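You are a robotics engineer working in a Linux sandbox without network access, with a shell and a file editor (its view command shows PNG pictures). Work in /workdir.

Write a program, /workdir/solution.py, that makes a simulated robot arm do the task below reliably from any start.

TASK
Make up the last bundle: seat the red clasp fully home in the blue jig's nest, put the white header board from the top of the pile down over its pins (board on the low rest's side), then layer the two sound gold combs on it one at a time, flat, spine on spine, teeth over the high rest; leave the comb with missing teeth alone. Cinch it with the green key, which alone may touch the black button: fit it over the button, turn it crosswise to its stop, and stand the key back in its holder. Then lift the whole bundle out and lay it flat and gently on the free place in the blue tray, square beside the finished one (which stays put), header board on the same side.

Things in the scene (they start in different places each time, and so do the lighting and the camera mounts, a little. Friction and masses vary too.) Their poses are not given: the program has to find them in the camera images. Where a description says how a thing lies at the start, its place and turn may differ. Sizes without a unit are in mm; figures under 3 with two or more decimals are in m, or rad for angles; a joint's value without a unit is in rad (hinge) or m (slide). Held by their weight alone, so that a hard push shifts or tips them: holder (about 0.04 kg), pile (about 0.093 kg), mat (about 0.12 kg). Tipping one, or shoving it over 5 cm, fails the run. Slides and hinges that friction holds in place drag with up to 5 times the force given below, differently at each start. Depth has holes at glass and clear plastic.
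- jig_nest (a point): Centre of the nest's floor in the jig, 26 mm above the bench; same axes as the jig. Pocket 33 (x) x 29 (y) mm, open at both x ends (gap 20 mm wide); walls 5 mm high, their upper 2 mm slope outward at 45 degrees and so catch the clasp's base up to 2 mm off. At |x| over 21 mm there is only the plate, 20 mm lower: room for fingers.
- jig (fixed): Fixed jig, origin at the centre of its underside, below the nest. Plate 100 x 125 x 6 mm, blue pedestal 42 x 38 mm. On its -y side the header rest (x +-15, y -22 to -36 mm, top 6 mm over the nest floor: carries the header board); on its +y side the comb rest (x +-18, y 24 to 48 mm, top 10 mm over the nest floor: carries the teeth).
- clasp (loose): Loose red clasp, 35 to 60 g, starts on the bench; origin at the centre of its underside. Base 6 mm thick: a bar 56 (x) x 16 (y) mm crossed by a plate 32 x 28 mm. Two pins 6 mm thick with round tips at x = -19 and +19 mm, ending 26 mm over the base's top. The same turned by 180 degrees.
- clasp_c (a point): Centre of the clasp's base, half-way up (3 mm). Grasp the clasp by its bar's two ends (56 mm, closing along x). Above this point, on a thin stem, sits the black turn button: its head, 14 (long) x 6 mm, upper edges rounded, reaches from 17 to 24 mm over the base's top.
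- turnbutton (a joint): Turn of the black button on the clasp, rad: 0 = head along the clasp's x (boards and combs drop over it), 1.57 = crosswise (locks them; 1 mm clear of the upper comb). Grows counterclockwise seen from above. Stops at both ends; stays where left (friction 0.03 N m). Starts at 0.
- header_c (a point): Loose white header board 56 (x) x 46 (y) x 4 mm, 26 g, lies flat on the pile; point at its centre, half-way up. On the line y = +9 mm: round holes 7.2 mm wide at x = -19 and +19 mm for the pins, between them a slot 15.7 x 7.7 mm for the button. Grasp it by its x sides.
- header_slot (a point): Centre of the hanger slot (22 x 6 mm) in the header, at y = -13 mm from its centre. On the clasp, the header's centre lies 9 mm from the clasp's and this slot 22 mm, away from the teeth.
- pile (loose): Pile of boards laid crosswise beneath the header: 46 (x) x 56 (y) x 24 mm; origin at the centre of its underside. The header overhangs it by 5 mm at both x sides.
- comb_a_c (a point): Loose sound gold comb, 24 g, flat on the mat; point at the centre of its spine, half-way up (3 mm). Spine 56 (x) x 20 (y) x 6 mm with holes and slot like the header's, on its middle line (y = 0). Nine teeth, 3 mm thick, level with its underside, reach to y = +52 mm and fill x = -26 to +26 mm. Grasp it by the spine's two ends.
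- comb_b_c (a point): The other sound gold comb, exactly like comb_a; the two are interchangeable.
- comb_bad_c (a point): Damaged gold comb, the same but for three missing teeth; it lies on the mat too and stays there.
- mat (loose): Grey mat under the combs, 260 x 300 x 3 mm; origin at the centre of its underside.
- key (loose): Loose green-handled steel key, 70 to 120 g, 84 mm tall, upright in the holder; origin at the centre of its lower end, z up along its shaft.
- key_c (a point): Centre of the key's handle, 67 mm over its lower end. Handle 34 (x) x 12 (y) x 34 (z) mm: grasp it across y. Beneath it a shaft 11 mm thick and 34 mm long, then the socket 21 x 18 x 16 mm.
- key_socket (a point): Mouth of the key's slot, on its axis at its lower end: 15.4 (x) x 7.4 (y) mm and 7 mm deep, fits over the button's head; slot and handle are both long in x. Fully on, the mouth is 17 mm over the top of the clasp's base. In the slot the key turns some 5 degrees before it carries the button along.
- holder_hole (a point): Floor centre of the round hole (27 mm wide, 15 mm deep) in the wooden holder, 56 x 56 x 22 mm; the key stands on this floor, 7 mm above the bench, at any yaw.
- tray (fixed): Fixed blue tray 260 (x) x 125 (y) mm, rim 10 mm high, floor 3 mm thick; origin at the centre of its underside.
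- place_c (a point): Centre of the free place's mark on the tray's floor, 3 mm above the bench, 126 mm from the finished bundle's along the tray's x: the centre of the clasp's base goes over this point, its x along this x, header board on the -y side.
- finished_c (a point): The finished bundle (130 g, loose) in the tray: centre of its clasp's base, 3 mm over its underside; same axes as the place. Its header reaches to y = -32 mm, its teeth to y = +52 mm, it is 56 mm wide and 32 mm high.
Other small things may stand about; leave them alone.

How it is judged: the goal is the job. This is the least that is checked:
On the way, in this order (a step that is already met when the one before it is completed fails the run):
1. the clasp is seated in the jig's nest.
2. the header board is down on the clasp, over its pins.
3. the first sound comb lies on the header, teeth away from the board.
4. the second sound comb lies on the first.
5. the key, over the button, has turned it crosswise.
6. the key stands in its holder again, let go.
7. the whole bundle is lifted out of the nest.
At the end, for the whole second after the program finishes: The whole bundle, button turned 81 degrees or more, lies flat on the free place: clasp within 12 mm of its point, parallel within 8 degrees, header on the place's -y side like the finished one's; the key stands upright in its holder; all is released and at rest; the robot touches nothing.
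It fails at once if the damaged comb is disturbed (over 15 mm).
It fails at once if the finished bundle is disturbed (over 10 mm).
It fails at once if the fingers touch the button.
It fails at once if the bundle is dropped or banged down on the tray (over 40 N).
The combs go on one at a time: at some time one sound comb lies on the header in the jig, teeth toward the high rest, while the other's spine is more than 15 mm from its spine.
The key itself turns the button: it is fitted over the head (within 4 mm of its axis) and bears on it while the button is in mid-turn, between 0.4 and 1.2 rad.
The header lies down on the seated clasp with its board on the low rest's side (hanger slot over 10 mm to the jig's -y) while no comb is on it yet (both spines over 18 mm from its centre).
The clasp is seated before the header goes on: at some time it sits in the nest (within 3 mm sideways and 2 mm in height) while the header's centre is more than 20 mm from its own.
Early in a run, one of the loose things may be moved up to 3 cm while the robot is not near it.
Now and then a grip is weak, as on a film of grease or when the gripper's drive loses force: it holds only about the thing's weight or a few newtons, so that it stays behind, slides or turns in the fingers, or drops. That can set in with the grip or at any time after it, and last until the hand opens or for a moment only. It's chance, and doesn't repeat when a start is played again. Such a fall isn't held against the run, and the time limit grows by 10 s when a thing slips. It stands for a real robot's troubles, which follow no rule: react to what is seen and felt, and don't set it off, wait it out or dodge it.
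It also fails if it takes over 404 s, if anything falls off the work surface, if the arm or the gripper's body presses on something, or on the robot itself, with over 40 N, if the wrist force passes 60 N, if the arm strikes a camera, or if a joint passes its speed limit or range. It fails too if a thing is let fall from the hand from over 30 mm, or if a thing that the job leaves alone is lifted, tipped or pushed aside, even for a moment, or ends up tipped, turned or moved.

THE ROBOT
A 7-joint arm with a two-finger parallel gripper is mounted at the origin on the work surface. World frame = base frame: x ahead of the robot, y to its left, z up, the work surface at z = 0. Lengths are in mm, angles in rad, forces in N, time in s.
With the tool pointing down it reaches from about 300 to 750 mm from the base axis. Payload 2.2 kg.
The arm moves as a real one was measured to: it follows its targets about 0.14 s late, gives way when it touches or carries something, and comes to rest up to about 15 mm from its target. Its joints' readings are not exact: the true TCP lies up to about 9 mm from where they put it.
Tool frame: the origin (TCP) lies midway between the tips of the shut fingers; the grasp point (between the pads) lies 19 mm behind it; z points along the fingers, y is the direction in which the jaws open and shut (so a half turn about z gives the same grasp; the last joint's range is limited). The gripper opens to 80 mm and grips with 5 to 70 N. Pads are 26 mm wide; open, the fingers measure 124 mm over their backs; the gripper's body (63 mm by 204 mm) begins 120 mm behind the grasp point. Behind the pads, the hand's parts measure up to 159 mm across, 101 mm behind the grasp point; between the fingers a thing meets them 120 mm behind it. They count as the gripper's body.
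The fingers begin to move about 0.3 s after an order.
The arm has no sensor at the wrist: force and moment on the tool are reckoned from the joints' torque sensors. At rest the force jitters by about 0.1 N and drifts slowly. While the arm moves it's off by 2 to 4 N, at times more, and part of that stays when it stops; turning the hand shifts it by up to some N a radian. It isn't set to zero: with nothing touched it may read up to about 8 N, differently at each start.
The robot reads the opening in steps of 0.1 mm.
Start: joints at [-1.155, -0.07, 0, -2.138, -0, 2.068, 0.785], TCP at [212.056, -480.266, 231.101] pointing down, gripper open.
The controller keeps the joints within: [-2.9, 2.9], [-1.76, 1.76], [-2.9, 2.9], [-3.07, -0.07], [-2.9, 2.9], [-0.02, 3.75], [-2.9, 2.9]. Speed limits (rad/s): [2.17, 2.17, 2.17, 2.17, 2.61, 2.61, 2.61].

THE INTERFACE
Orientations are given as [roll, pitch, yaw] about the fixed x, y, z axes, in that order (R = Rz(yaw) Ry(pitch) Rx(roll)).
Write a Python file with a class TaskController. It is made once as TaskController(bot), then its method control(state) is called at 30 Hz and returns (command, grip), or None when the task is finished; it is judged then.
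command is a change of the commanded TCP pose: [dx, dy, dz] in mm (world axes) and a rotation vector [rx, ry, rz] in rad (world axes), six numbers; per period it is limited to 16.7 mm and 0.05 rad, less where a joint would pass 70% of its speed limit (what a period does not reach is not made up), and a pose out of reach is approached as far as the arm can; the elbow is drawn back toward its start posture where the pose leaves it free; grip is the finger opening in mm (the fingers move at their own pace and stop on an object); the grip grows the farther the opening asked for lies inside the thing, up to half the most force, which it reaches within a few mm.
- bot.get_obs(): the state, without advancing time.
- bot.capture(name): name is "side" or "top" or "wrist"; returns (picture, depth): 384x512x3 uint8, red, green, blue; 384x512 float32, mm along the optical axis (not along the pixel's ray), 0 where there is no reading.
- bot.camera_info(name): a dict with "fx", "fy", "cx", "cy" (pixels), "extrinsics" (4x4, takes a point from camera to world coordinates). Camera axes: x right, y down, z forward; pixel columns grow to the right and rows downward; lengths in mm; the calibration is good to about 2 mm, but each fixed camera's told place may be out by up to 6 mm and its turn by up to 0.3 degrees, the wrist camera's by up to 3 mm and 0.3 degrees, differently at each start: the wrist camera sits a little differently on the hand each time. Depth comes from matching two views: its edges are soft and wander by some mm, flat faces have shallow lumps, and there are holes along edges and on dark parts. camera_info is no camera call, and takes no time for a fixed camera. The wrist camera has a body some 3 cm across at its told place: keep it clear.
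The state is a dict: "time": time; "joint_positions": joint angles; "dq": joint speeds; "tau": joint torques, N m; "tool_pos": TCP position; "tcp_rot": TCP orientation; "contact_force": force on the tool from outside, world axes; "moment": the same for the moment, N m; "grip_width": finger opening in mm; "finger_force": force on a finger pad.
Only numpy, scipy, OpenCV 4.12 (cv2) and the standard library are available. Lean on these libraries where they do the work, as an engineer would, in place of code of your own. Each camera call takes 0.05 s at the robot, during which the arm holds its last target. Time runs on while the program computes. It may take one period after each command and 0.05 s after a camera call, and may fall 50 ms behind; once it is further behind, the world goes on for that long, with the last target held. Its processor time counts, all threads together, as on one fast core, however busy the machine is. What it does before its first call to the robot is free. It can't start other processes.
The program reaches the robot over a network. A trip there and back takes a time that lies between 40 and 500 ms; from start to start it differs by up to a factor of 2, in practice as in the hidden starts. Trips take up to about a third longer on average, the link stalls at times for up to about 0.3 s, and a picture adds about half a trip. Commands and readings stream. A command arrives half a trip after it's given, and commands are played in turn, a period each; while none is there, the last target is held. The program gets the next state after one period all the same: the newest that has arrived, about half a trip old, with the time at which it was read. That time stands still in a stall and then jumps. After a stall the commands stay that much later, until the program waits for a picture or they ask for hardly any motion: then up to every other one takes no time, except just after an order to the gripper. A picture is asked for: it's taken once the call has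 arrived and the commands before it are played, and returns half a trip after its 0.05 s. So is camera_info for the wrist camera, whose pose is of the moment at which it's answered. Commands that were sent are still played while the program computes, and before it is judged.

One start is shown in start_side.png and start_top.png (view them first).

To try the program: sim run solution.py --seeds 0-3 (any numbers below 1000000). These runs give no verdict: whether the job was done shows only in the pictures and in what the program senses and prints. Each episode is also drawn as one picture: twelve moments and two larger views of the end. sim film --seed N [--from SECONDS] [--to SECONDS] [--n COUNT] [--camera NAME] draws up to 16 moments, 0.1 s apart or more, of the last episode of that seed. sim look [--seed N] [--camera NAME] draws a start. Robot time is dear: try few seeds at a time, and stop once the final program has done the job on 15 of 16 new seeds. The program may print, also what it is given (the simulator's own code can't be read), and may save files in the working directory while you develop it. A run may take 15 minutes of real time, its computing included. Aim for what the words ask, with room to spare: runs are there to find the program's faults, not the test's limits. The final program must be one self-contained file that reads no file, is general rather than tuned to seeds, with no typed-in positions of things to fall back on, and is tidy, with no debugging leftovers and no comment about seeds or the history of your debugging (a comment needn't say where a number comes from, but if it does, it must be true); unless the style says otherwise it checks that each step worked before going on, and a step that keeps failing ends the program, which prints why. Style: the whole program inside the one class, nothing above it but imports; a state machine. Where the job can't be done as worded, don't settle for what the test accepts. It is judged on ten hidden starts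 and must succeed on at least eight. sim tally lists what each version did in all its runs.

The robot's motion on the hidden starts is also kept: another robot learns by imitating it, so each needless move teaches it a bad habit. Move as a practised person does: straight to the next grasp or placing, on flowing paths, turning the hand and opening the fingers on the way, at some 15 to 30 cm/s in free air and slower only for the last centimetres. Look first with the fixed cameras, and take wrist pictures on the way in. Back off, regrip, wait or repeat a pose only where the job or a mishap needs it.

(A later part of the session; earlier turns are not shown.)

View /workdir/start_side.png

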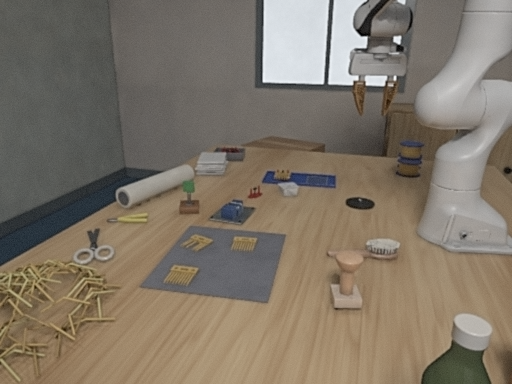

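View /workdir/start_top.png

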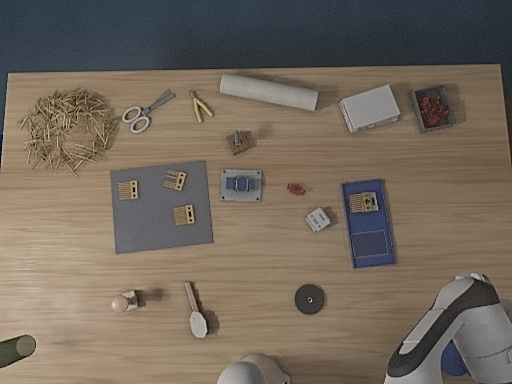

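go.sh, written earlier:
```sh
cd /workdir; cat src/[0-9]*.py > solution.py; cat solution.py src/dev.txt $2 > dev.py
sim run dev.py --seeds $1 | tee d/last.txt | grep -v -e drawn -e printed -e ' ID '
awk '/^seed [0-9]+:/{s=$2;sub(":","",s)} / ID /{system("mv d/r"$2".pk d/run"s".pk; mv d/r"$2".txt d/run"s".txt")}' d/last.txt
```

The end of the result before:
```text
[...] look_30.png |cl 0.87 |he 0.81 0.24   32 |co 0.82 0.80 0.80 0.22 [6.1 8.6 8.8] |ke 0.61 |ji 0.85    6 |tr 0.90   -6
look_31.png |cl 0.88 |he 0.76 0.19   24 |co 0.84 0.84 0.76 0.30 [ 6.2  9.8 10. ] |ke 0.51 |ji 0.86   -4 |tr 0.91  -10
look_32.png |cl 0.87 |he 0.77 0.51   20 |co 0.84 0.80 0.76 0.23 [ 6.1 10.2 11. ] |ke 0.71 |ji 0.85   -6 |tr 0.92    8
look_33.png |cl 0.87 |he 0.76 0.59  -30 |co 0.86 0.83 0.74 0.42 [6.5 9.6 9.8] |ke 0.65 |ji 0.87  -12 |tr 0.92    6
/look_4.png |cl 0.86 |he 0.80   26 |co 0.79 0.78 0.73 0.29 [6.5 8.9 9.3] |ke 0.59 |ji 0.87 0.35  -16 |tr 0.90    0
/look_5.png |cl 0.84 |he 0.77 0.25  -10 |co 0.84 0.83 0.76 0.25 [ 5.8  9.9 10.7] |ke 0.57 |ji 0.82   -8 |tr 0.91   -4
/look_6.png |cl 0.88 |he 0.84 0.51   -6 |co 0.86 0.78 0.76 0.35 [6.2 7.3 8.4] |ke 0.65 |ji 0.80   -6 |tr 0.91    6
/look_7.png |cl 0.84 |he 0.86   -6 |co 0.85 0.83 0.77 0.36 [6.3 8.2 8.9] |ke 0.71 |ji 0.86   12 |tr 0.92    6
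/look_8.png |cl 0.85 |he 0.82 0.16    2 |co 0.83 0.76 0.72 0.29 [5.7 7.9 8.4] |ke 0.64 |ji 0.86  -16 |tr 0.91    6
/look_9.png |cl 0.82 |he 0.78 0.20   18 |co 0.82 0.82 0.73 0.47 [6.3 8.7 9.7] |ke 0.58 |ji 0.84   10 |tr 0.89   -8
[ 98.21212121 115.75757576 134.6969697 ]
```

```bash
cd /workdir; python3 - <<'E'
from ed import *
rep("[142.0, 118.0, 97.0]","[137.0, 117.0, 98.0]")
rep('''        rough = self.known[step.target]
        if step.part in ("clasp", "bundle"):
            rough, _ = self.match(view, step.target, rough[:3, 3], 25, [self.yaw_of(rough)])
        in_sight = "plate" if step.target == "jig" and step.part in ("comb", "key") else step.target
        target, target_agreement = self.fit(view, in_sight, self.levelled(view, rough), tilt=(0.001, 0.001), slack=14)
        part, part_agreement = self.measure_held(view)
        if target_agreement < 0.4:
            target, target_agreement = self.fit(view, in_sight, self.levelled(view, self.known[step.target]), slack=45)
''','''        target, target_agreement = self.measure_target(view)
        part, part_agreement = self.measure_held(view)
''')
rep('''    def measure_held(self''','''    def measure_target(self, view):
        """The target's pose and how well it fits. Once the jig's rests are covered, its plate is measured alone."""
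        step = self.step
        kind = "plate" if step.target == "jig" and step.part in ("comb", "key") else step.target
        expected = self.levelled(view, self.known[step.target])
        first_sight = self.jig_sighting is None or kind == "mark"
        # The top camera cannot safely tell the jig's two rests apart.
        turns = (0, np.pi) if self.jig_sighting is None else (0,)
        fits = [self.fit(view, kind, expected @ self.pose([0, 0, 0], turn), tilt=(0.001, 0.001), slack=50 if first_sight else 14)
                for turn in turns]
        if max(agreement for _, agreement in fits) < 0.65:
            fits += [self.fit(view, kind, expected @ self.pose([0, 0, 0], turn + skew), tilt=(0.001, 0.001), slack=60)
                     for turn in turns for skew in (-0.12, -0.06, 0, 0.06, 0.12)]
        return max(fits, key=lambda fit: fit[1])

    def measure_held(self''')
rep("offset = (target - self.known[\"jig\"])[:2, 3]","offset = (target - self.known[\"jig\"])[:2] @ [0, 5, 0, 1]")
E
python3 - <<'E'
from vt2 import *
v=C.top_view(cv2.imread(f'pics/look_21.png')[...,::-1],o['top'][1],o['top_i'])
print([b.round() for b in C.blobs(v,'gold',7,(600,5000))],[(ps(T),s) for T,s in C.search(v,'comb')])
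E
bash go.sh 0-3; for i in 0 1 2 3; do echo; grep -v -e '== .* grasp' -e '== .* insert' -e '== .* release' d/run$i.txt|cut -c1-160; done
```

View /workdir/pics/look_21.png

```text
[array([491., 270.,   7.]), array([402., 380.,   7.]), array([392., 231.,   7.]), array([ 361., -368.,    7.]), array([593.,  42.,   7.])] [(array([406.26, 219.95,   3.  ,   0.  ,   0.  ,  50.  ]), 0.8535864949226379), (array([475.92, 263.86,   3.  ,   0.  ,   0.  , -68.  ]), 0.8476385474205017), (array([ 360.87, -382.51,    3.  ,    0.  ,    0.  ,    2.  ]), 0.8453875184059143), (array([407.67, 371.87,   3.  ,   0.  ,   0.  ,  16.  ]), 0.7405232191085815), (array([605.89,  33.21,   3.  ,   0.  ,   0.  , -88.  ]), 0.1570761501789093)]
seed 0: ran (45.75 s, 2.19 s of it while the program computed)
  peaks (forces smoothed over 0.04 s; joint_speed as a share of its limit): {'wrist_N': 11.99, 'joint_speed': 0.48}
    second comb: it left the fingers; trying again.
    Traceback (most recent call last):
      File "/workdir/dev.py", line 1102, in control
        try:r=super().control(st)
              ~~~~~~~~~~~~~~~^^^^
      File "/workdir/dev.py", line 108, in control
        next(self.activity)
        ~~~~^^^^^^^^^^^^^^^
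      File "/workdir/dev.py", line 232, in state_approach
        view = yield from self.look_from_above(self.known[step.name])
               ^^^^^^^^^^^^^^^^^^^^^^^^^^^^^^^^^^^^^^^^^^^^^^^^^^^^^^
      File "/workdir/dev.py", line 225, in look_from_above
        above[2] = max(above[2] + 15, self.clear_heights(above[None])[0])
                                      ^^^^^^^^^^^^^^^^^^
    AttributeError: 'TaskController' object has no attribute 'clear_heights'
seed 1: ran (35.48 s, 4.05 s of it while the program computed)
  peaks (forces smoothed over 0.04 s; joint_speed as a share of its limit): {'wrist_N': 6.76, 'joint_speed': 0.53}
    first comb: it is not where it was; trying again.
    Traceback (most recent call last):
      File "/workdir/dev.py", line 1102, in control
        try:r=super().control(st)
              ~~~~~~~~~~~~~~~^^^^
      File "/workdir/dev.py", line 108, in control
        next(self.activity)
        ~~~~^^^^^^^^^^^^^^^
      File "/workdir/dev.py", line 232, in state_approach
        view = yield from self.look_from_above(self.known[step.name])
               ^^^^^^^^^^^^^^^^^^^^^^^^^^^^^^^^^^^^^^^^^^^^^^^^^^^^^^
      File "/workdir/dev.py", line 225, in look_from_above
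        above[2] = max(above[2] + 15, self.clear_heights(above[None])[0])
                                      ^^^^^^^^^^^^^^^^^^
    AttributeError: 'TaskController' object has no attribute 'clear_heights'
seed 2: ran (32.43 s, 1.62 s of it while the program computed)
  peaks (forces smoothed over 0.04 s; joint_speed as a share of its limit): {'wrist_N': 7.65, 'joint_speed': 0.62}
    first comb: it left the fingers; trying again.
    Traceback (most recent call last):
      File "/workdir/dev.py", line 1102, in control
        try:r=super().control(st)
              ~~~~~~~~~~~~~~~^^^^
      File "/workdir/dev.py", line 108, in control
        next(self.activity)
        ~~~~^^^^^^^^^^^^^^^
      File "/workdir/dev.py", line 232, in state_approach
        view = yield from self.look_from_above(self.known[step.name])
               ^^^^^^^^^^^^^^^^^^^^^^^^^^^^^^^^^^^^^^^^^^^^^^^^^^^^^^
      File "/workdir/dev.py", line 225, in look_from_above
        above[2] = max(above[2] + 15, self.clear_heights(above[None])[0])
                                      ^^^^^^^^^^^^^^^^^^
    AttributeError: 'TaskController' object has no attribute 'clear_heights'
seed 3: ran (31.91 s, 1.92 s of it while the program computed)
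  peaks (forces smoothed over 0.04 s; joint_speed as a share of its limit): {'wrist_N': 5.67, 'joint_speed': 0.57}
    first comb: it left the fingers; trying again.
    Traceback (most recent call last):
      File "/workdir/dev.py", line 1102, in control
        try:r=super().control(st)
              ~~~~~~~~~~~~~~~^^^^
      File "/workdir/dev.py", line 108, in control
        next(self.activity)
        ~~~~^^^^^^^^^^^^^^^
      File "/workdir/dev.py", line 232, in state_approach
        view = yield from self.look_from_above(self.known[step.name])
               ^^^^^^^^^^^^^^^^^^^^^^^^^^^^^^^^^^^^^^^^^^^^^^^^^^^^^^
      File "/workdir/dev.py", line 225, in look_from_above
        above[2] = max(above[2] + 15, self.clear_heights(above[None])[0])
                                      ^^^^^^^^^^^^^^^^^^
    AttributeError: 'TaskController' object has no attribute 'clear_heights'
4 run

0.0 == clasp survey w 80.5
0.2 == clasp approach w 80.5
5.1    fit 1 clasp 0.67 [ 634.  -182.7    5.     0.     0.    84.7] d [ 2.7  0.9  5.  -0.   0.   0.5] inhand [-5.4  7.9 50.6] dq 0.037
7.4    lower [-1.1  0.6 21.2  0.   0.  -0. ] [-0.4 -0.1  4.1 -0.1 -0.  -0.1] over lowest 4.1 dF [-0.8 -0.6  1.2] trim [-0.3 -0.8 -0.1] lag 0.41
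8.1 == clasp carry w 73.8
10.8    fit 2 jig 0.90 [428.4  74.2   1.3  -0.2  -0.2 -16.7] d [-4.8 -7.7  1.3  0.  -0.  -0.6] inhand [-7.1 -2.9 51.9] dq 0.035
10.8    fit 2 jig 0.55 [430.8  82.1   1.1   0.2   0.2 163.3] d [-2.4  0.1  1.1 -0.  -0.  -0.7] inhand [ 1.  -2.8 52.1] dq 0.035
10.8    fit 2 clasp 0.73 [432.1  80.6  52.4  -0.8   0.  164.5] d [-1.   0.2  0.3  0.7 -0.2  0.6] inhand [ 0.1 -1.1  0.8] dq 0.035
13.3    lower [-0.6 -0.1  0.1  0.1 -0.1  0. ] [ 0.3  0.7  3.7  0.  -0.1  0. ] over lowest 3.7 dF [-4.3 -1.3 11.3] trim [-0.   0.7 -0.1] lag 0.42
13.8 == header approach w 52.4
16.2    fit 3 header 0.87 [465.8 -86.9  26.3  -0.1   0.   10.5] d [ 0.   0.5  2.3 -0.1 -0.  -1. ] inhand [-0.9  1.2 32.1] dq 0.002
18.0 == header carry w 69.6
20.2    fit 4 jig 0.92 [429.3  74.1   1.4  -0.2  -0.2 -16.6] d [-0.1  0.1  0.1  0.  -0.   0.1] inhand [ 1.7  0.1 75. ] dq 0.008
20.2    fit 4 header 0.82 [429.2  75.3  75.5  -1.7   0.1 -16.6] d [-0.3  0.2 -0.5 -1.6  0.5  0. ] inhand [ 3.  -0.3  0.9] dq 0.008
23.6    lower [-0.5 -0.2  0.1  0.  -0.1 -0.1] [ 0.6  0.2  3.6  0.  -0.2  0. ] over lowest 3.6 dF [-1.9 -1.3  6.6] trim [0.2 0.5 0.1] lag 0.43
24.1 == first comb approach w 52.4
26.9    fit 5 comb 0.96 [581.2 270.8   5.8   0.    0.  177. ] d [-0.1  0.9  2.8 -0.  -0.  -0.4] inhand [-0.7  2.8 49.8] dq 0.004
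28.9 == first comb carry w 70.0
33.0    fit 6 plate 0.82 [431.4  80.    1.6   0.1  -0.9 -16.7] d [ 2.1  5.9  0.2 -0.  -0.  -0.1] inhand [-7.1  0.6 75.6] dq 0.008
33.0    fit 6 comb 0.86 [429.5  73.3  76.1  -0.4  -0.1 -16.8] d [-0.5 -0.4  0.  -0.3  0.1 -0.3] inhand [-0.   0.3  1.2] dq 0.008
36.1    lower [-0.2  0.5 -0.  -0.  -0.1 -0.1] [ 0.8 -0.7  3.5  0.1 -0.3 -0.1] over lowest 3.5 dF [-2.5 -0.5  7.4] trim [-0.2 -0.9  0.1] lag 0.45
36.6 == second comb approach w 52.6
41.2    fit 7 comb 0.98 [ 513.1  419.4    5.6    0.     0.  -170. ] d [-0.9 -0.2  2.6 -0.  -0.   1.2] inhand [ 3.7  5.7 49.8] dq 0.017
43.0 == second comb carry w 70.0
43.8 == second comb recover w 48.6
44.0 == second comb approach w 47.0
mount [  79.2   -8.1 -183.8]

0.0 == clasp survey w 80.5
0.2 == clasp approach w 80.5
5.2    fit 1 clasp 0.52 [739.7 -73.9   5.6   0.   -0.   -3.5] d [-3.   0.2  5.6  0.  -0.  -3.5] inhand [ 23.  -38.7  49.8] dq 0.014
7.6    lower [-7.4  6.  21.   0.1 -0.  -0.1] [ 0.3  0.1  4.2 -0.  -0.1 -0. ] over lowest 4.2 dF [-0.7 -1.1  1.7] trim [-0.  -0.2 -0.1] lag 0.49
8.2 == clasp carry w 74.0
11.3    fit 2 jig 0.87 [434.1  60.9   1.5  -0.1  -0.6  15.4] d [10.8 -9.4  1.5  0.  -0.  -0.6] inhand [12.4 -7.4 51.2] dq 0.009
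11.3    fit 2 jig 0.71 [ 432.    68.5    1.8    0.1    0.6 -164.6] d [ 8.8 -1.7  1.8  0.   0.  -0.6] inhand [ 4.4 -7.5 51. ] dq 0.009
11.3    fit 2 clasp 0.76 [426.5  72.8  52.5   3.3  -0.2  16.2] d [2.9 2.3 0.6 3.  0.7 0.2] inhand [-1.3 -3.5  0.3] dq 0.009
14.4    lower [ 0.4  0.3  0.5  0.1 -0.   0. ] [-0.1  0.5  4.   0.1 -0.2  0. ] over lowest 4.0 dF [-2.3 -1.3  4.4] trim [-1.1  0.6 -0.5] lag 0.48
14.9 == header approach w 52.4
17.4    fit 3 header 0.84 [497.5 -81.1  26.3  -0.   -0.   -7.2] d [-0.  -2.5  2.3 -0.  -0.  -0.4] inhand [ 0.   2.9 31.9] dq 0.002
19.2 == header carry w 70.0
21.5    fit 4 jig 0.89 [430.9  60.3   1.6  -0.2  -0.6  15.6] d [0.1 0.3 0.1 0.  0.  0.2] inhand [-1.8 -0.5 74.4] dq 0.002
21.5    fit 4 header 0.64 [430.3  61.1  75.7   0.4  -0.1  15.6] d [ 0.2  0.4 -0.1  0.3  0.1  0.3] inhand [-3.  -0.3  0.3] dq 0.002
25.1    lower [-0.4 -0.3 -0.   0.1 -0.1 -0. ] [ 0.7 -0.1  3.6  0.1 -0.2 -0. ] over lowest 3.6 dF [-0.7 -2.   3.4] trim [0.1 0.4 0. ] lag 0.48
25.4 == first comb approach w 52.6
29.3    fit 5 comb 0.47 [446.8 249.    4.8  -0.   -0.   -8. ] d [-0.3  1.1  1.8 -0.  -0.   0.8] inhand [-6.  -1.7 50.6] dq 0.016
29.3 == first comb search w 70.0
31.4    fit 6 comb 0.00 [324.  188.9   0.    0.    0.  -41.1] d [ 6.3 -6.3  0.   0.   0.   0. ] inhand [-102.5  -99.3  170.5] dq 0.008
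31.4    fit 6 comb 0.08 [310.  314.8  -4.7  -0.3  -2.2  -5.4] d [-2.2 11.4 -0.4 -0.4 -2.2 -4.6] inhand [  13.  -151.6  175.2] dq 0.008
31.4    fit 6 comb 0.97 [381.3 368.    4.9  -0.6   0.1 -32.8] d [-0.8  0.9  0.2 -0.4  0.4  0.4] inhand [  85.6 -100.2  165.5] dq 0.008
31.4    fit 6 comb 0.28 [414.1 134.2  -1.2  -1.4   1.6 136.9] d [-3.2 -9.5 -0.3 -0.1 -2.1 -0.6] inhand [-126.6    3.3  171.5] dq 0.008
31.4    fit 6 comb 0.89 [447.  248.2   5.7  -5.   -0.6 -16. ] d [-0.6 -1.3  0.7 -5.   0.6 -5.7] inhand [ -8.   -0.7 164.6] dq 0.008
31.4    fit 6 comb 0.53 [406.5 372.6   3.   -1.5   4.9  57.4] d [ 0.3 -1.1  1.  -4.9  1.3  0.1] inhand [ 97.8 -77.7 167.4] dq 0.008
31.4    fit 6 comb 0.78 [536.2 224.5   6.   -7.   -2.   -2.8] d [-0.8 -0.   4.1 -7.  -1.8 -2.9] inhand [ -2.9  91.5 164.1] dq 0.008
31.4    fit 6 comb 0.77 [536.1 224.5   6.   -7.5  -1.8  -2.9] d [ 0.8 -0.6  0.2 -7.5 -1.6 -3. ] inhand [ -2.9  91.4 164.1] dq 0.008
31.4    fit 6 comb 0.00 [ 615.1  369.6   -9.4    0.     0.  -107.9] d [-6.2  0.9 -1.5  0.   0.   0. ] inhand [159.5 121.7 179.4] dq 0.008
31.4 == first comb approach w 80.0
mount [  76.1   -5.9 -183.9]

0.0 == clasp survey w 80.5
0.2 == clasp approach w 80.5
5.0    fit 1 clasp 0.55 [ 704.3 -172.2    2.7    0.     0.    78.4] d [ 0.7 -0.5  2.7 -0.   0.   0.2] inhand [ 4.5 -3.1 52.8] dq 0.016
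7.0    lower [-0.5  0.2 18.2  0.   0.1 -0.1] [ 0.1 -0.1  6.8 -0.1  0.  -0.1] over lowest 6.8 dF [-2.4  0.9  4.4] trim [-0.  -0.8 -0. ] lag 0.45
7.8 == clasp carry w 72.4
10.7    fit 2 jig 0.94 [ 565.1 -106.4    3.2   -0.4   -0.6  -14. ] d [-7.  -9.   3.2  0.  -0.  -0. ] inhand [-11.7  -4.4  50. ] dq 0.018
10.7    fit 2 jig 0.56 [567.3 -98.3   2.7   0.5   0.5 165.9] d [-4.7 -0.9  2.7 -0.   0.  -0.1] inhand [-3.3 -4.2 50.5] dq 0.018
10.7    fit 2 clasp 0.71 [570.9 -96.   53.4   1.1   0.2 165.8] d [-1.3  0.3  1.3 -1.2  0.2 -0.4] inhand [-0.1 -1.3 -0.2] dq 0.018
12.9    lower [-0.5  0.1  5.9 -0.4  0.  -0. ] [-0.4 -1.6  3.1 -0.4 -0.  -0. ] over lowest 3.1 dF [-4.  -1.3  6.5] trim [-0.  -1.4 -0.2] lag 0.46
13.4 == header approach w 52.4
16.1    fit 3 header 0.82 [ 397.3 -236.    27.    -0.1   -0.   -18.5] d [ 0.5  1.3  3.  -0.1  0.  -0.3] inhand [ 1.6  0.  30.9] dq 0.002
17.9 == header carry w 70.0
20.5    fit 4 jig 0.93 [ 566.  -108.8    3.    -0.4   -0.5  -14.1] d [-0.3 -2.1 -0.2  0.  -0.  -0.1] inhand [-0.8  1.2 76.1] dq 0.004
20.5    fit 4 header 0.82 [ 565.7 -104.8   78.1   -2.3    0.1  -14.2] d [-0.1  0.4 -0.5 -2.1  0.5 -0.2] inhand [ 2.7 -0.2  1. ] dq 0.004
23.4    lower [-0.4  0.2  4.7 -0.3  0.1  0. ] [ 0.5 -0.1  3.6 -0.3 -0.1  0. ] over lowest 3.6 dF [-2.   1.8  4.1] trim [ 0.4 -0.5 -0.4] lag 0.46
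23.9 == first comb approach w 52.0
27.5    fit 5 comb 0.92 [ 479.4  238.4    6.3    0.     0.  -144.9] d [ 0.6 -1.4  3.3 -0.  -0.   2.8] inhand [-6.6 -5.6 48.8] dq 0.002
29.6 == first comb carry w 69.3
30.3 == first comb recover w 47.6
30.6 == first comb approach w 47.0
mount [  76.1   -8.  -186.5]

0.0 == clasp survey w 80.5
0.2 == clasp approach w 80.5
5.3    fit 1 clasp 0.81 [ 675.  -244.1    4.5    0.1    0.    85.7] d [-0.2  1.4  4.5 -0.   0.1 -2. ] inhand [20.   9.3 51. ] dq 0.006
7.6    lower [-2.5  1.6 22.9  0.1  0.2 -0.2] [ 0.2 -0.1  4.9 -0.1  0.  -0.1] over lowest 4.9 dF [-1.5 -0.2  2.3] trim [-0.1 -0.8 -0.1] lag 0.57
8.3 == clasp carry w 74.0
11.3    fit 2 jig 0.85 [509.9 102.3   2.7  -0.   -0.7   2.7] d [5.7 2.2 2.7 0.  0.  0.7] inhand [-3.4 -5.4 50.1] dq 0.003
11.3    fit 2 jig 0.65 [ 509.6  110.1    2.5   -0.     0.7 -177.3] d [ 5.5 10.   2.5  0.   0.   0.7] inhand [-11.2  -5.4  50.3] dq 0.003
11.3    fit 2 clasp 0.82 [506.1  99.   52.4   0.2  -0.1   1.8] d [ 1.6 -0.4  0.5  0.   0.  -0.2] inhand [-0.3 -1.6  0.4] dq 0.003
13.5    lower [-0.3 -0.1 10.4  0.  -0.1 -0.2] [ 0.4  0.6  3.3  0.1 -0.2 -0. ] over lowest 3.3 dF [-1.2  1.   3.5] trim [-0.3  0.4 -0. ] lag 0.54
14.0 == header approach w 52.4
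16.7    fit 3 header 0.89 [507.1 -94.2  26.8  -0.   -0.    4.6] d [-0.  -1.5  2.8 -0.  -0.   2.6] inhand [-2.   5.  31.6] dq 0.003
18.4 == header carry w 70.0
21.1    fit 4 jig 0.92 [508.5 102.3   2.2  -0.1  -0.8   2.7] d [ 0.2  0.1 -0.5  0.   0.  -0. ] inhand [-1.6 -0.9 75.2] dq 0.001
21.1    fit 4 header 0.71 [507.5 102.9  77.5  -0.4   0.    2.8] d [-0.1 -0.  -0.2 -0.4 -0.1  0. ] inhand [-2.4  0.1 -0. ] dq 0.001
24.0    lower [-0.1 -0.4 11.8 -0.3  0.1 -0.1] [ 0.6  0.1  3.8 -0.  -0.2 -0.1] over lowest 3.8 dF [-2.1  0.9  3. ] trim [-0.1  0.3 -0.3] lag 0.56
24.5 == first comb approach w 52.6
27.0    fit 5 comb 0.73 [459.3 256.3   5.5   0.    0.   52.8] d [ 0.6 -0.   2.5  0.   0.  -2.5] inhand [-4.   2.5 49.8] dq 0.012
29.0 == first comb carry w 70.0
29.9 == first comb recover w 48.3
30.1 == first comb approach w 47.0
mount [  76.1   -7.8 -184.7]
```

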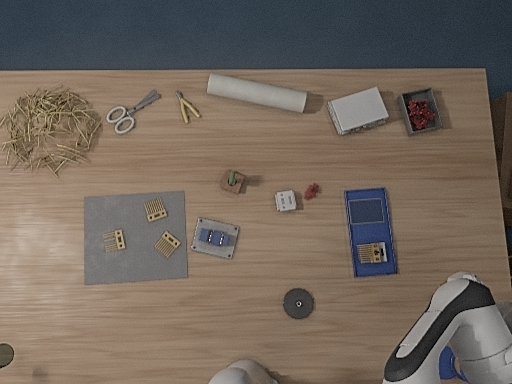

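```bash
cd /workdir; python3 - <<'E'
from ed import *
rep('''        things = self.obstacles()
        hang = self.step.grip_at[2] if self.held is not None else 0
''','')
rep('''        def floor(path):
            near = cdist(path[:, :2], things[:, :2]) < 66
            return np.max(near * things[:, 2], axis=1) + hang + 11

''','')
rep("floor(path) - 4","self.clear_heights(path) - 4");rep("floor(np.linspace","self.clear_heights(np.linspace")
method('obstacles','''
    def clear_heights(self, path):
        """For each aim of a path, the height at which the hand and its load pass over all that stands near."""
        loaded = self.held is not None
        key_top = 22 if loaded and self.step.part == "key" else 91
        key = self.apply(self.known["holder"], [(x, y, key_top) for x in (-15, 15) for y in (-15, 15)])
        pins = self.apply(self.known["jig"], [(x, 0, 58 if self.step_index else 36) for x in (-19, 19)])
        things = np.vstack([self.skyline, pins, key])
        near = cdist(path[:, :2], things[:, :2]) < 66
        return np.max(near * things[:, 2], axis=1) + loaded * self.step.grip_at[2] + 11
''')
rep('''            elif all(np.linalg.norm(T[:3, 3] - near) > 40 for T, _ in found):
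''','''            else:
''')
rep('''        return sorted(found, key=lambda f: -f[1])
''','''        found.sort(key=lambda f: -f[1])
        return [f for i, f in enumerate(found) if all(np.linalg.norm((f[0] - T)[:3, 3]) > 40 for T, _ in found[:i])]
''')
rep('"comb": 30}','"comb": 38}')
rep('''        corners = np.vstack([ring for prism in prisms for ring in prism])
        corner = np.floor(corners.min(0)) - 3
        size = (np.ceil(corners.max(0)) + 3 - corner).astype(int)
''','''        middle, radius = cv2.minEnclosingCircle(np.float32(np.vstack([ring for prism in prisms for ring in prism])))
        corner, size = np.round(np.array(middle) - radius - 1), np.full(2, int(2 * radius) + 3)
''')
rep('''        if not step.setbacks:
            return self.fit(view, step.part, rough)
        rough, _ = self.match(view, step.part, self.at_depth(view, step.part, rough, 70)[:3, 3], 12, yaws)
        return self.fit(view, step.part, rough, tilt=(0.15, 0.15))
''','''        if step.setbacks:
            rough, _ = self.match(view, step.part, self.at_depth(view, step.part, rough, 70)[:3, 3], 12, yaws)
        best = self.fit(view, step.part, rough)
        if best[1] < 0.8:
            fits = [self.fit(view, step.part, rough @ self.pose([0, 0, 0], skew)) for skew in (-0.14, -0.07, 0.07, 0.14)]
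            best = max(best, *fits, key=lambda fit: fit[1])
        if best[1] < 0.7 and step.setbacks:
            leaning = self.fit(view, step.part, best[0], tilt=(0.3, 0.3))
            best = leaning if leaning[1] > best[1] + 0.1 else best
        return best
''')
rep('''        grip_yaw = -self.yaw_of(''','''        pitch *= abs(pitch) > 0.05
        grip_yaw = -self.yaw_of(''')
rep("dict(tilt=(0.03, 0.005), turn=0.01)","dict(tilt=(0.015, 0.005), turn=0.01)")
E
sed -i 's/k-100/k-30/; s/k+6:3/k+6:2/' gr.py; python3 gr.py 0 2 3
cat > loc.py <<'E'
from vt2 import *
import glob,time
C.steps=C.build_steps();ims=[]
for n in sys.argv[1:]:
    D=load(n);seen=set()
    for f in D['F']:
        if f[6]=='approach' and f[0] not in seen:
            seen.add(f[0]);v=C.make_view(*D['V'][f[0]]);C.step_index=f[7];near=f[3][:3,3]+[5,5,-2]
            r,s=C.match(v,f[1],near,40,np.arange(0,C.step.period,.2));t=time.time();T,a=C.locate(v,near,40)
            print(n,f[0],f[1],'%.2f %.2f was %.2f'%(s,a,f[4]),C.difference(T,r)*[1,1,1,57,57,57],round(time.time()-t,2),C.teeth_shares(v,T).min().round(2) if f[1]=='comb' else '')
            if a<.8:ims.append(overlay(v,[(f[1],T)],75,480))
grid(ims[:16],4,'pics/a.png')
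E
python3 loc.py 0 1 2 3; python3 toptest.py | cut -c1-150
```

View /workdir/pics/a.png

```text
0 [(1020, 3, 'grasp'), (1072, 3, 'carry'), (1093, 3, 'recover')]
42.8 z7.1 w70.0 f0 | 42.9 z6.7 w70.0 f0 | 42.9 z6.6 w70.0 f0 | 42.9 z6.5 w70.0 f0 | 43.0 z6.4 w70.0 f1 | 43.0 z6.3 w69.9 f1 | 43.2 z6.6 w60.0 f0 | 43.2 z6.7 w54.3 f5 | 43.3 z6.8 w52.7 f35 | 43.3 z6.7 w52.7 f35 | 43.4 z6.7 w52.7 f35 | 43.5 z6.7 w51.5 f15 | 43.5 z6.9 w55.0 f2 | 43.6 z7.8 w55.1 f2 | 43.7 z11.3 w53.4 f1 | 43.8 z16.4 w48.6 f0 | 43.8 z23.8 w47.4 f0 | 43.9 z28.1 w47.2 f0
2 [(667, 2, 'grasp'), (719, 2, 'carry'), (742, 2, 'recover')]
29.3 z7.5 w70.0 f0 | 29.4 z7.4 w70.0 f0 | 29.5 z7.4 w70.0 f0 | 29.5 z7.4 w69.9 f0 | 29.6 z7.4 w68.4 f0 | 29.6 z7.4 w63.0 f0 | 29.7 z7.4 w54.3 f4 | 29.8 z7.4 w52.2 f35 | 29.8 z7.4 w52.2 f35 | 29.9 z7.4 w52.2 f35 | 30.0 z7.4 w54.9 f2 | 30.1 z7.5 w55.4 f1 | 30.1 z7.9 w55.4 f1 | 30.2 z8.8 w55.3 f1 | 30.2 z11.6 w52.9 f0 | 30.3 z21.9 w47.6 f0 | 30.4 z30.7 w47.2 f0 | 30.4 z36.9 w47.1 f0
3 [(554, 1, 'release'), (568, 2, 'approach'), (625, 2, 'grasp'), (677, 2, 'carry'), (702, 2, 'recover')]
28.9 z6.5 w70.0 f0 | 28.9 z6.5 w70.0 f0 | 29.0 z6.7 w70.0 f0 | 29.1 z6.8 w70.0 f0 | 29.1 z6.8 w69.3 f0 | 29.2 z6.8 w65.2 f0 | 29.3 z6.6 w59.2 f0 | 29.3 z6.6 w52.8 f31 | 29.4 z6.6 w52.5 f35 | 29.5 z6.6 w52.5 f35 | 29.5 z6.5 w53.3 f6 | 29.6 z6.5 w55.6 f1 | 29.7 z6.7 w55.7 f1 | 29.7 z8.1 w55.6 f1 | 29.8 z11.6 w53.2 f0 | 29.9 z18.4 w48.3 f0 | 29.9 z26.6 w47.3 f0 | 30.0 z33.8 w47.1 f0
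0 1 clasp 0.90 0.78 was 0.67 [-0.92  0.66  2.    0.01  0.05  1.47] 0.16 
0 3 header 0.80 0.88 was 0.87 [-0.17  0.1   2.   -0.08 -0.   -0.96] 0.14 
0 5 comb 0.88 0.96 was 0.96 [ 0.17  0.57  2.   -0.01 -0.01 -0.93] 0.19 0.77
0 7 comb 0.89 0.96 was 0.98 [-0.14 -0.25  2.01 -0.01 -0.04 -0.77] 0.18 0.78
1 1 clasp 0.91 0.52 was 0.52 [ 0.3  -0.68  2.06  0.03 -0.02  0.48] 0.18 
1 3 header 0.72 0.84 was 0.84 [ 0.04 -1.2   1.97 -0.02 -0.03 -0.45] 0.14 
1 5 comb 0.74 0.96 was 0.47 [ 0.81  0.77  2.13 -0.02 -0.02 -1.83] 0.19 0.85
2 1 clasp 0.91 0.68 was 0.55 [ 1.27 -0.32  2.08 -0.01  0.04  2.89] 0.17 
2 3 header 0.80 0.82 was 0.82 [ 0.13  0.51  1.98 -0.08  0.   -0.28] 0.14 
2 5 comb 0.75 0.88 was 0.92 [ 1.5   0.08  2.02 -0.01 -0.04 -0.61] 0.18 0.87
3 1 clasp 0.91 0.81 was 0.81 [ 0.28  0.29  1.98 -0.    0.07 -0.57] 0.07 
3 3 header 0.82 0.89 was 0.89 [ 0.03 -0.98  1.99 -0.01 -0.    0.56] 0.13 
3 5 comb 0.74 0.60 was 0.73 [-0.34  1.72  1.79  0.01  0.02 -0.47] 0.3 0.85
d/run0.pk |cl 0.87 |he 0.82    8 |co 0.87 0.86 0.74 0.27 [ 6.9  9.6 10.4] |ke 0.71 0.14 |ji 0.91  -16 |tr 0.93   -2
d/run1.pk |cl 0.89 |he 0.86 0.18   -8 |co 0.82 0.81 0.75 [5.5 8.4 9.1] |ke 0.70 |ji 0.83   16 |tr 0.90    6
d/run2.pk |cl 0.86 |he 0.81  -18 |co 0.83 0.83 0.74 0.26 [6.1 9.6 9.7] |ke 0.59 |ji 0.78  -14 |tr 0.92    0
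d/run3.pk |cl 0.83 |he 0.82 0.12    6 |co 0.83 0.82 0.72 0.48 [6.7 9.5 9.7] |ke 0.60 |ji 0.86    2 |tr 0.91    6
look_10.png |cl 0.85 |he 0.81    6 |co 0.84 0.82 0.77 0.47 [5.8 8.7 9.8] |ke 0.65 |ji 0.87  -14 |tr 0.92   -8
look_11.png |cl 0.81 |he 0.80    6 |co 0.84 0.83 0.74 0.43 [6.5 9.3 9.8] |ke 0.63 0.15 |ji 0.80  -18 |tr 0.89   -2
look_12.png |cl 0.86 |he 0.82  -44 |co 0.84 0.83 0.73 0.31 [ 6.   9.5 10.2] |ke 0.63 0.13 |ji 0.84  -18 |tr 0.90  -10
look_13.png |cl 0.88 |he 0.85    2 |co 0.85 0.81 0.75 [5.  8.8 9.3] |ke 0.54 |ji 0.87   -8 |tr 0.91    0
look_14.png |cl 0.89 |he 0.82 0.59  -10 |co 0.85 0.85 0.75 0.19 [ 6.  10.1 10.1] |ke 0.63 |ji 0.81   12 |tr 0.91    4
look_15.png |cl 0.86 |he 0.83 0.33    0 |co 0.84 0.82 0.72 [7.  9.1 9.5] |ke 0.68 |ji 0.86  -18 |tr 0.91   -8
look_16.png |cl 0.85 |he 0.79   -6 |co 0.84 0.81 0.74 0.47 [ 6.   9.6 10.2] |ke 0.68 |ji 0.87   -6 |tr 0.91    4
look_17.png |cl 0.89 |he 0.84 0.22    2 |co 0.85 0.84 0.78 0.34 [6.  8.9 9.3] |ke 0.61 |ji 0.83   -4 |tr 0.90  -10
look_18.png |cl 0.87 |he 0.79 0.58   20 |co 0.84 0.75 0.70 0.41 [5.5 8.4 9.7] |ke 0.71 0.29 |ji 0.83  -16 |tr 0.91   -4
look_19.png |cl 0.87 |he 0.82   30 |co 0.82 0.78 0.77 0.18 [6.5 8.3 8.7] |ke 0.73 |ji 0.86  -16 |tr 0.92    2
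/look_2.png |cl 0.85 |he 0.82 0.58  -18 |co 0.83 0.82 0.75 0.26 [ 6.2  9.6 10.2] |ke 0.58 |ji 0.77  -16 |tr 0.91    0
look_20.png |cl 0.86 |he 0.85 0.62  -22 |co 0.85 0.82 0.74 0.29 [ 6.8 10.1 11. ] |ke 0.66 |ji 0.85    0 |tr 0.91   -6
look_21.png |cl 0.85 |he 0.85 0.23   10 |co 0.85 0.84 0.74 0.15 [6.6 8.8 9. ] |ke 0.71 |ji 0.88  -12 |tr 0.91    4
look_22.png |cl 0.86 |he 0.79 0.49   -6 |co 0.87 0.81 0.77 0.13 [ 5.8  9.2 10. ] |ke 0.69 |ji 0.80    6 |tr 0.89    4
look_23.png |cl 0.85 |he 0.80 0.58   24 |co 0.83 0.81 0.76 0.34 [6.4 9.1 9.3] |ke 0.62 |ji 0.87  -16 |tr 0.92   -2
look_24.png |cl 0.87 |he 0.77 0.24  -26 |co 0.84 0.83 0.76 0.30 [5.2 9.  9.7] |ke 0.59 |ji 0.85  178 |tr 0.89    2
look_25.png |cl 0.86 |he 0.81 0.16    0 |co 0.87 0.81 0.73 [5.9 8.5 8.8] |ke 0.63 |ji 0.81 0.39   -4 |tr 0.87    2
look_26.png |cl 0.88 |he 0.82 0.18   24 |co 0.84 0.83 0.75 0.19 [ 6.2  9.9 10. ] |ke 0.57 |ji 0.86    6 |tr 0.90    4
look_27.png |cl 0.89 |he 0.82 0.20    6 |co 0.86 0.82 0.76 0.35 [5.1 8.2 9.1] |ke 0.68 |ji 0.81  172 |tr 0.91    2
look_28.png |cl 0.86 |he 0.78   14 |co 0.86 0.81 0.70 0.36 [ 6.5  9.9 10.5] |ke 0.73 |ji 0.87   10 |tr 0.91   -2
look_29.png |cl 0.90 |he 0.79 0.18   42 |co 0.85 0.85 0.75 0.47 [5.5 8.4 9.4] |ke 0.62 |ji 0.84   -8 |tr 0.91    8
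/look_3.png |cl 0.83 |he 0.82 0.53    6 |co 0.83 0.81 0.72 0.46 [6.6 9.3 9.9] |ke 0.57 |ji 0.85    0 |tr 0.91    4
look_30.png |cl 0.87 |he 0.81   32 |co 0.85 0.81 0.77 0.45 [6.2 8.8 9. ] |ke 0.64 |ji 0.85    4 |tr 0.91   -6
look_31.png |cl 0.87 |he 0.78 0.09   24 |co 0.85 0.85 0.76 0.39 [ 6.   9.8 10. ] |ke 0.54 |ji 0.85   -4 |tr 0.92   -8
look_32.png |cl 0.87 |he 0.79 0.54   22 |co 0.84 0.81 0.78 0.25 [ 6.  10.4 11. ] |ke 0.70 |ji 0.88   -6 |tr 0.93    8
look_33.png |cl 0.87 |he 0.78 0.61  -34 |co 0.85 0.85 0.77 0.45 [6.5 9.5 9.9] |ke 0.65 |ji 0.87  -10 |tr 0.93    6
/look_4.png |cl 0.86 |he 0.82   26 |co 0.82 0.79 0.72 0.39 [6.3 8.6 9.5] |ke 0.57 0.20 |ji 0.86  -16 |tr 0.91   -2
/look_5.png |cl 0.84 |he 0.79 0.61   -6 |co 0.85 0.84 0.74 0.22 [ 5.8  9.9 10.6] |ke 0.56 |ji 0.80   -8 |tr 0.91   -4
/look_6.png |cl 0.87 |he 0.85 0.55   -4 |co 0.85 0.82 0.77 0.33 [5.8 7.7 8.4] |ke 0.68 |ji 0.79   -6 |tr 0.91    6
/look_7.png |cl 0.84 |he 0.83   -6 |co 0.83 0.83 0.76 0.19 [6.  8.2 8.9] |ke 0.71 0.09 |ji 0.85   12 |tr 0.93    6
/look_8.png |cl 0.86 |he 0.82 0.17    2 |co 0.82 0.80 0.73 0.28 [5.6 7.5 8. ] |ke 0.66 0.07 |ji 0.85  -16 |tr 0.92    6
/look_9.png |cl 0.82 |he 0.79 0.17   16 |co 0.83 0.80 0.73 0.51 [6.2 8.7 9.8] |ke 0.58 |ji 0.83   12 |tr 0.89   -6
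```

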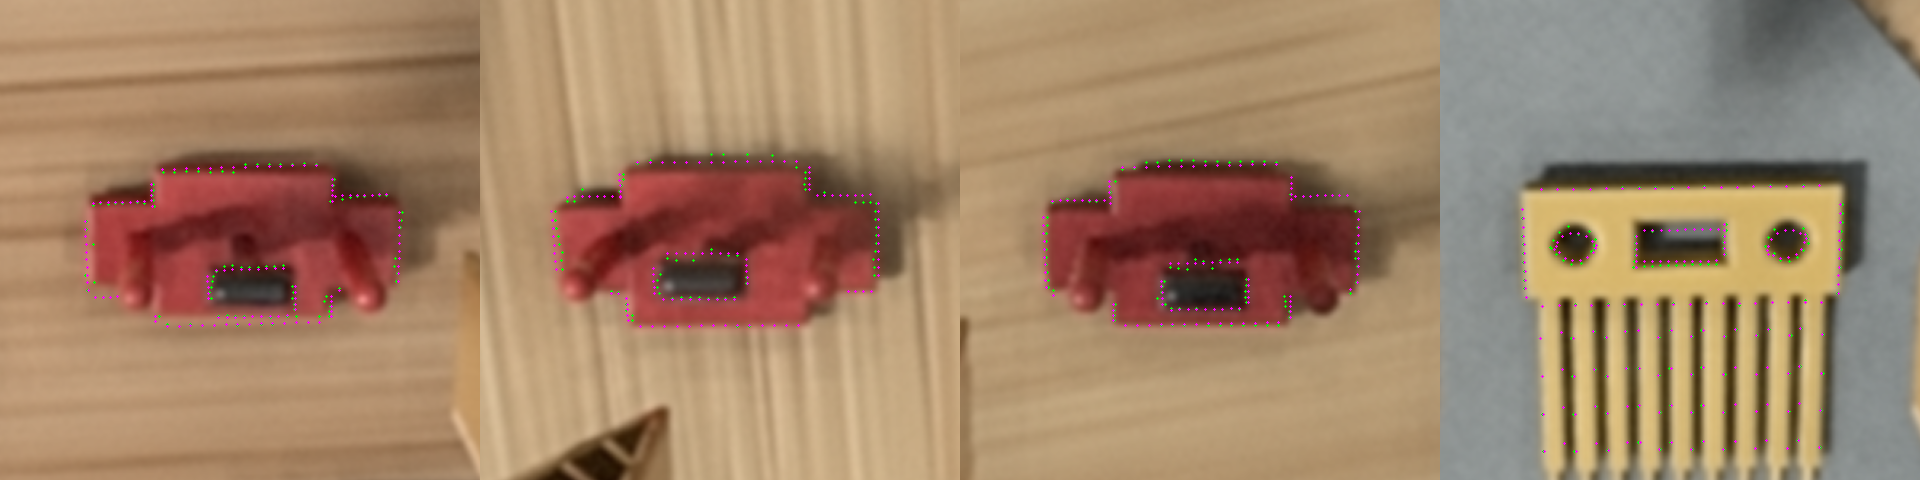

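```bash
cd /workdir; python3 - <<'E'
from ed import *
method('edge_samples','''
    def edge_samples(self, kind, eye):
        """Points on the model's edges as seen from eye (model frame), and the edges' directions there.

        Of a side that faces the eye, "top" takes the upper edge, "rounded" the lower and "outline" both;
        "sides" takes only a tooth's two long edges.
        """
        points, directions = [], []
        for outline, bottom, top, _, edges in self.models[kind]:
            if edges is None:
                continue
            radius = 3.0 if edges == "rounded" else 0.0
            outline, bottom, top = outline - radius * np.sign(outline), bottom + radius, top - radius
            ends = np.roll(outline, -1, 0)
            facing = np.sum((ends - outline)[:, ::-1] * [1, -1] * (eye[:2] - outline), 1) > 0
            heights = {"top": [top], "outline": [bottom, top]}.get(edges, [bottom])
            lines = []
            for i, (a, b) in enumerate(zip(outline, ends)):
                if edges != "sides" or a[0] == b[0]:
                    lines += [(np.array([*a, z]), np.array([*b, z])) for z in (heights if facing[i] else [top])]
                if edges == "rounded" and facing[i] != facing[i - 1]:
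                    lines.append((np.array([*a, bottom]), np.array([*a, top])))
            for a, b in lines:
                length = np.linalg.norm(b - a)
                n = 4 if edges == "sides" else max(1, int(min(length / 1.2, 2.5 * np.sqrt(length))))
                points.append(a + np.outer((np.arange(n) + 1) / (n + 1), b - a))
                directions.append(np.tile((b - a) / length, (n, 1)))
                if radius:
                    outward = np.cross(b - a, a - eye)
                    points[-1] += radius * outward / np.linalg.norm(outward) * np.sign(outward @ (a - [0, 0, (bottom + top) / 2]))
        return np.vstack(points), np.vstack(directions)
''')
rep('''            upright = abs(''','''            agrees = (cdist(points[:, :2], points[agrees, :2]) < 0.01).any(1)    # one of a side's two edges will do
            upright = abs(''')
rep('(box(-7, 7, -3, 3), 23, 29, black, "outline")','(box(-6.7, 6.7, -2.7, 2.7), 24, 29, black, "outline")')
rep('''            self.grip_feel = "weak"
        if force > 0.5:''','''            just_lifted = self.state == "carry" and np.linalg.norm(self.now["tool_pos"][:2] - self.picked_from[:2, 3]) < 15
            if self.grip_feel != "weak" and just_lifted and self.step.target != "holder":
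                self.enter(self.setback("the grip is weak", "put_back"))
            self.grip_feel = "weak"
        if force > 0.5:''')
method('state_put_back','''
    def state_put_back(self):
        """Lay the part down where it was taken, to grasp it afresh."""
        yield from self.brake()
        goal = self.grasp_aim(self.picked_from, 0.11)
        yield from self.travel(goal + np.clip(self.aim[2] - goal[2], 0, 50) * self.UP)
        yield from self.let_go((yield from self.lower_until_stopped(goal[2], 50, 20)))
        return "approach"
''')
rep('''        pace = 0.4 * (self.aim - self.smoothed[1, :5])
        yield from self.follow(self.aim + np.outer(np.cumsum(np.linspace(0.9, 0.1, 8)), pace))
''','''        yield from self.brake()
''')
rep('''    def clear_heights(self''','''    def brake(self):
        """Run out smoothly from a stroke that was broken off."""
        pace = 0.36 * (self.aim - self.smoothed[1, :5])
        yield from self.follow(self.aim + np.outer(np.cumsum(np.linspace(0.9, 0.1, 8)), pace))

    def clear_heights(self''')
rep("'w %.1f'%s.now['grip_width'])","'w %.1f f %.0f'%(s.now['grip_width'],s.now['finger_force']),s.grip_feel,s.now['tool_pos'])")
E
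python3 loc.py 0 1 2 3; python3 - <<'E'
import re
s=open('/workdir/solution.py').read()
print('undefined:',{n for n in re.findall(r'self\.(\w+)\(',s)}-set(re.findall(r'def (\w+)',s)))
E
cat > lg.sh <<'E'
for i in "$@"; do echo "--- $i"; grep -v -e '== .* grasp' -e '== .* survey' d/run$i.txt|cut -c1-165; done
E
bash go.sh 0-3
```

```text
0 1 clasp 0.90 0.94 was 0.67 [ 0.09  0.67  1.85 -0.01  0.05 -1.02] 0.08 
0 3 header 0.80 0.95 was 0.87 [-0.17  0.11  2.03 -0.08 -0.01 -0.98] 0.14 
0 5 comb 0.88 0.99 was 0.96 [ 0.17  0.6   2.02 -0.02 -0.02 -0.92] 0.17 0.77
0 7 comb 0.89 0.99 was 0.98 [-0.16 -0.19  1.94 -0.03 -0.04 -0.72] 0.17 0.78
1 1 clasp 0.92 0.83 was 0.52 [ 0.1  -0.37  2.04  0.06 -0.06  1.88] 0.17 
1 3 header 0.72 0.88 was 0.84 [ 0.04 -1.29  2.06  0.   -0.03 -0.49] 0.13 
1 5 comb 0.74 0.97 was 0.47 [ 0.85  0.76  2.14 -0.02 -0.03 -1.78] 0.18 0.85
2 1 clasp 0.92 0.85 was 0.55 [ 1.03 -0.25  2.01 -0.02  0.02  2.51] 0.07 
2 3 header 0.80 0.89 was 0.82 [ 0.14  0.55  2.   -0.08  0.   -0.33] 0.13 
2 5 comb 0.75 0.99 was 0.92 [ 1.54  0.11  1.99  0.   -0.03 -0.65] 0.17 0.87
3 1 clasp 0.91 0.84 was 0.81 [ 0.18  0.34  1.93 -0.03  0.05 -0.11] 0.08 
3 3 header 0.82 0.91 was 0.89 [ 0.03 -1.08  2.07  0.02 -0.    0.55] 0.13 
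3 5 comb 0.74 0.99 was 0.73 [ 1.1   0.69  2.05  0.01  0.03 -0.41] 0.17 0.79
undefined: set()
seed 0: ran (85.09 s, 3.45 s of it while the program computed)
  peaks (forces smoothed over 0.04 s; joint_speed as a share of its limit): {'wrist_N': 12.14, 'joint_speed': 0.53}
    turn 104.10793716406187
    button 106.0
seed 1: ran (100.09 s, 3.48 s of it while the program computed)
  peaks (forces smoothed over 0.04 s; joint_speed as a share of its limit): {'wrist_N': 9.23, 'joint_speed': 0.58}
    turn 98.62923829802669
    button 31.0
    key: the button is not crosswise; trying again.
    key: it stopped 6 mm short of its seat; trying again.
    key: it stopped 6 mm short of its seat; trying again.
    key: it stopped 6 mm short of its seat; trying again.
    key: it stopped 6 mm short of its seat; trying again.
    key: it stopped 6 mm short of its seat; trying again.
    Stopping at the key: too many failed tries, in the last one it stopped 6 mm short of its seat.
seed 2: ran (83.02 s, 3.21 s of it while the program computed)
  peaks (forces smoothed over 0.04 s; joint_speed as a share of its limit): {'wrist_N': 7.77, 'joint_speed': 0.61}
    turn 104.12331944115154
    button 96.00000000000001
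seed 3: ran (197.63 s, 8.78 s of it while the program computed)
  peaks (forces smoothed over 0.04 s; joint_speed as a share of its limit): {'wrist_N': 5.55, 'joint_speed': 0.51}
    clasp: the grip is weak; trying again.
    clasp: it left the fingers; trying again.
    clasp: the grip is weak; trying again.
    clasp: the grip is weak; trying again.
    clasp: the grip is weak; trying again.
    turn 98.7277231681721
    button 76.0
    key: the button is not crosswise; trying again.
    turn 104.04231827129693
    button 81.0
    key: the button is not crosswise; trying again.
    turn 104.02535209208258
    button 81.0
    key: the button is not crosswise; trying again.
    turn 99.1907672768881
    button 82.0
    key: the button is not crosswise; trying again.
    turn 104.05620897716035
    button 91.0
4 run
Traceback (most recent call last):
  File "/workdir/loc.py", line 12, in <module>
    grid(ims[:16],4,'pics/a.png')
    ~~~~^^^^^^^^^^^^^^^^^^^^^^^^^
  File "<string>", line 13, in grid
ValueError: need at least one array to concatenate
```

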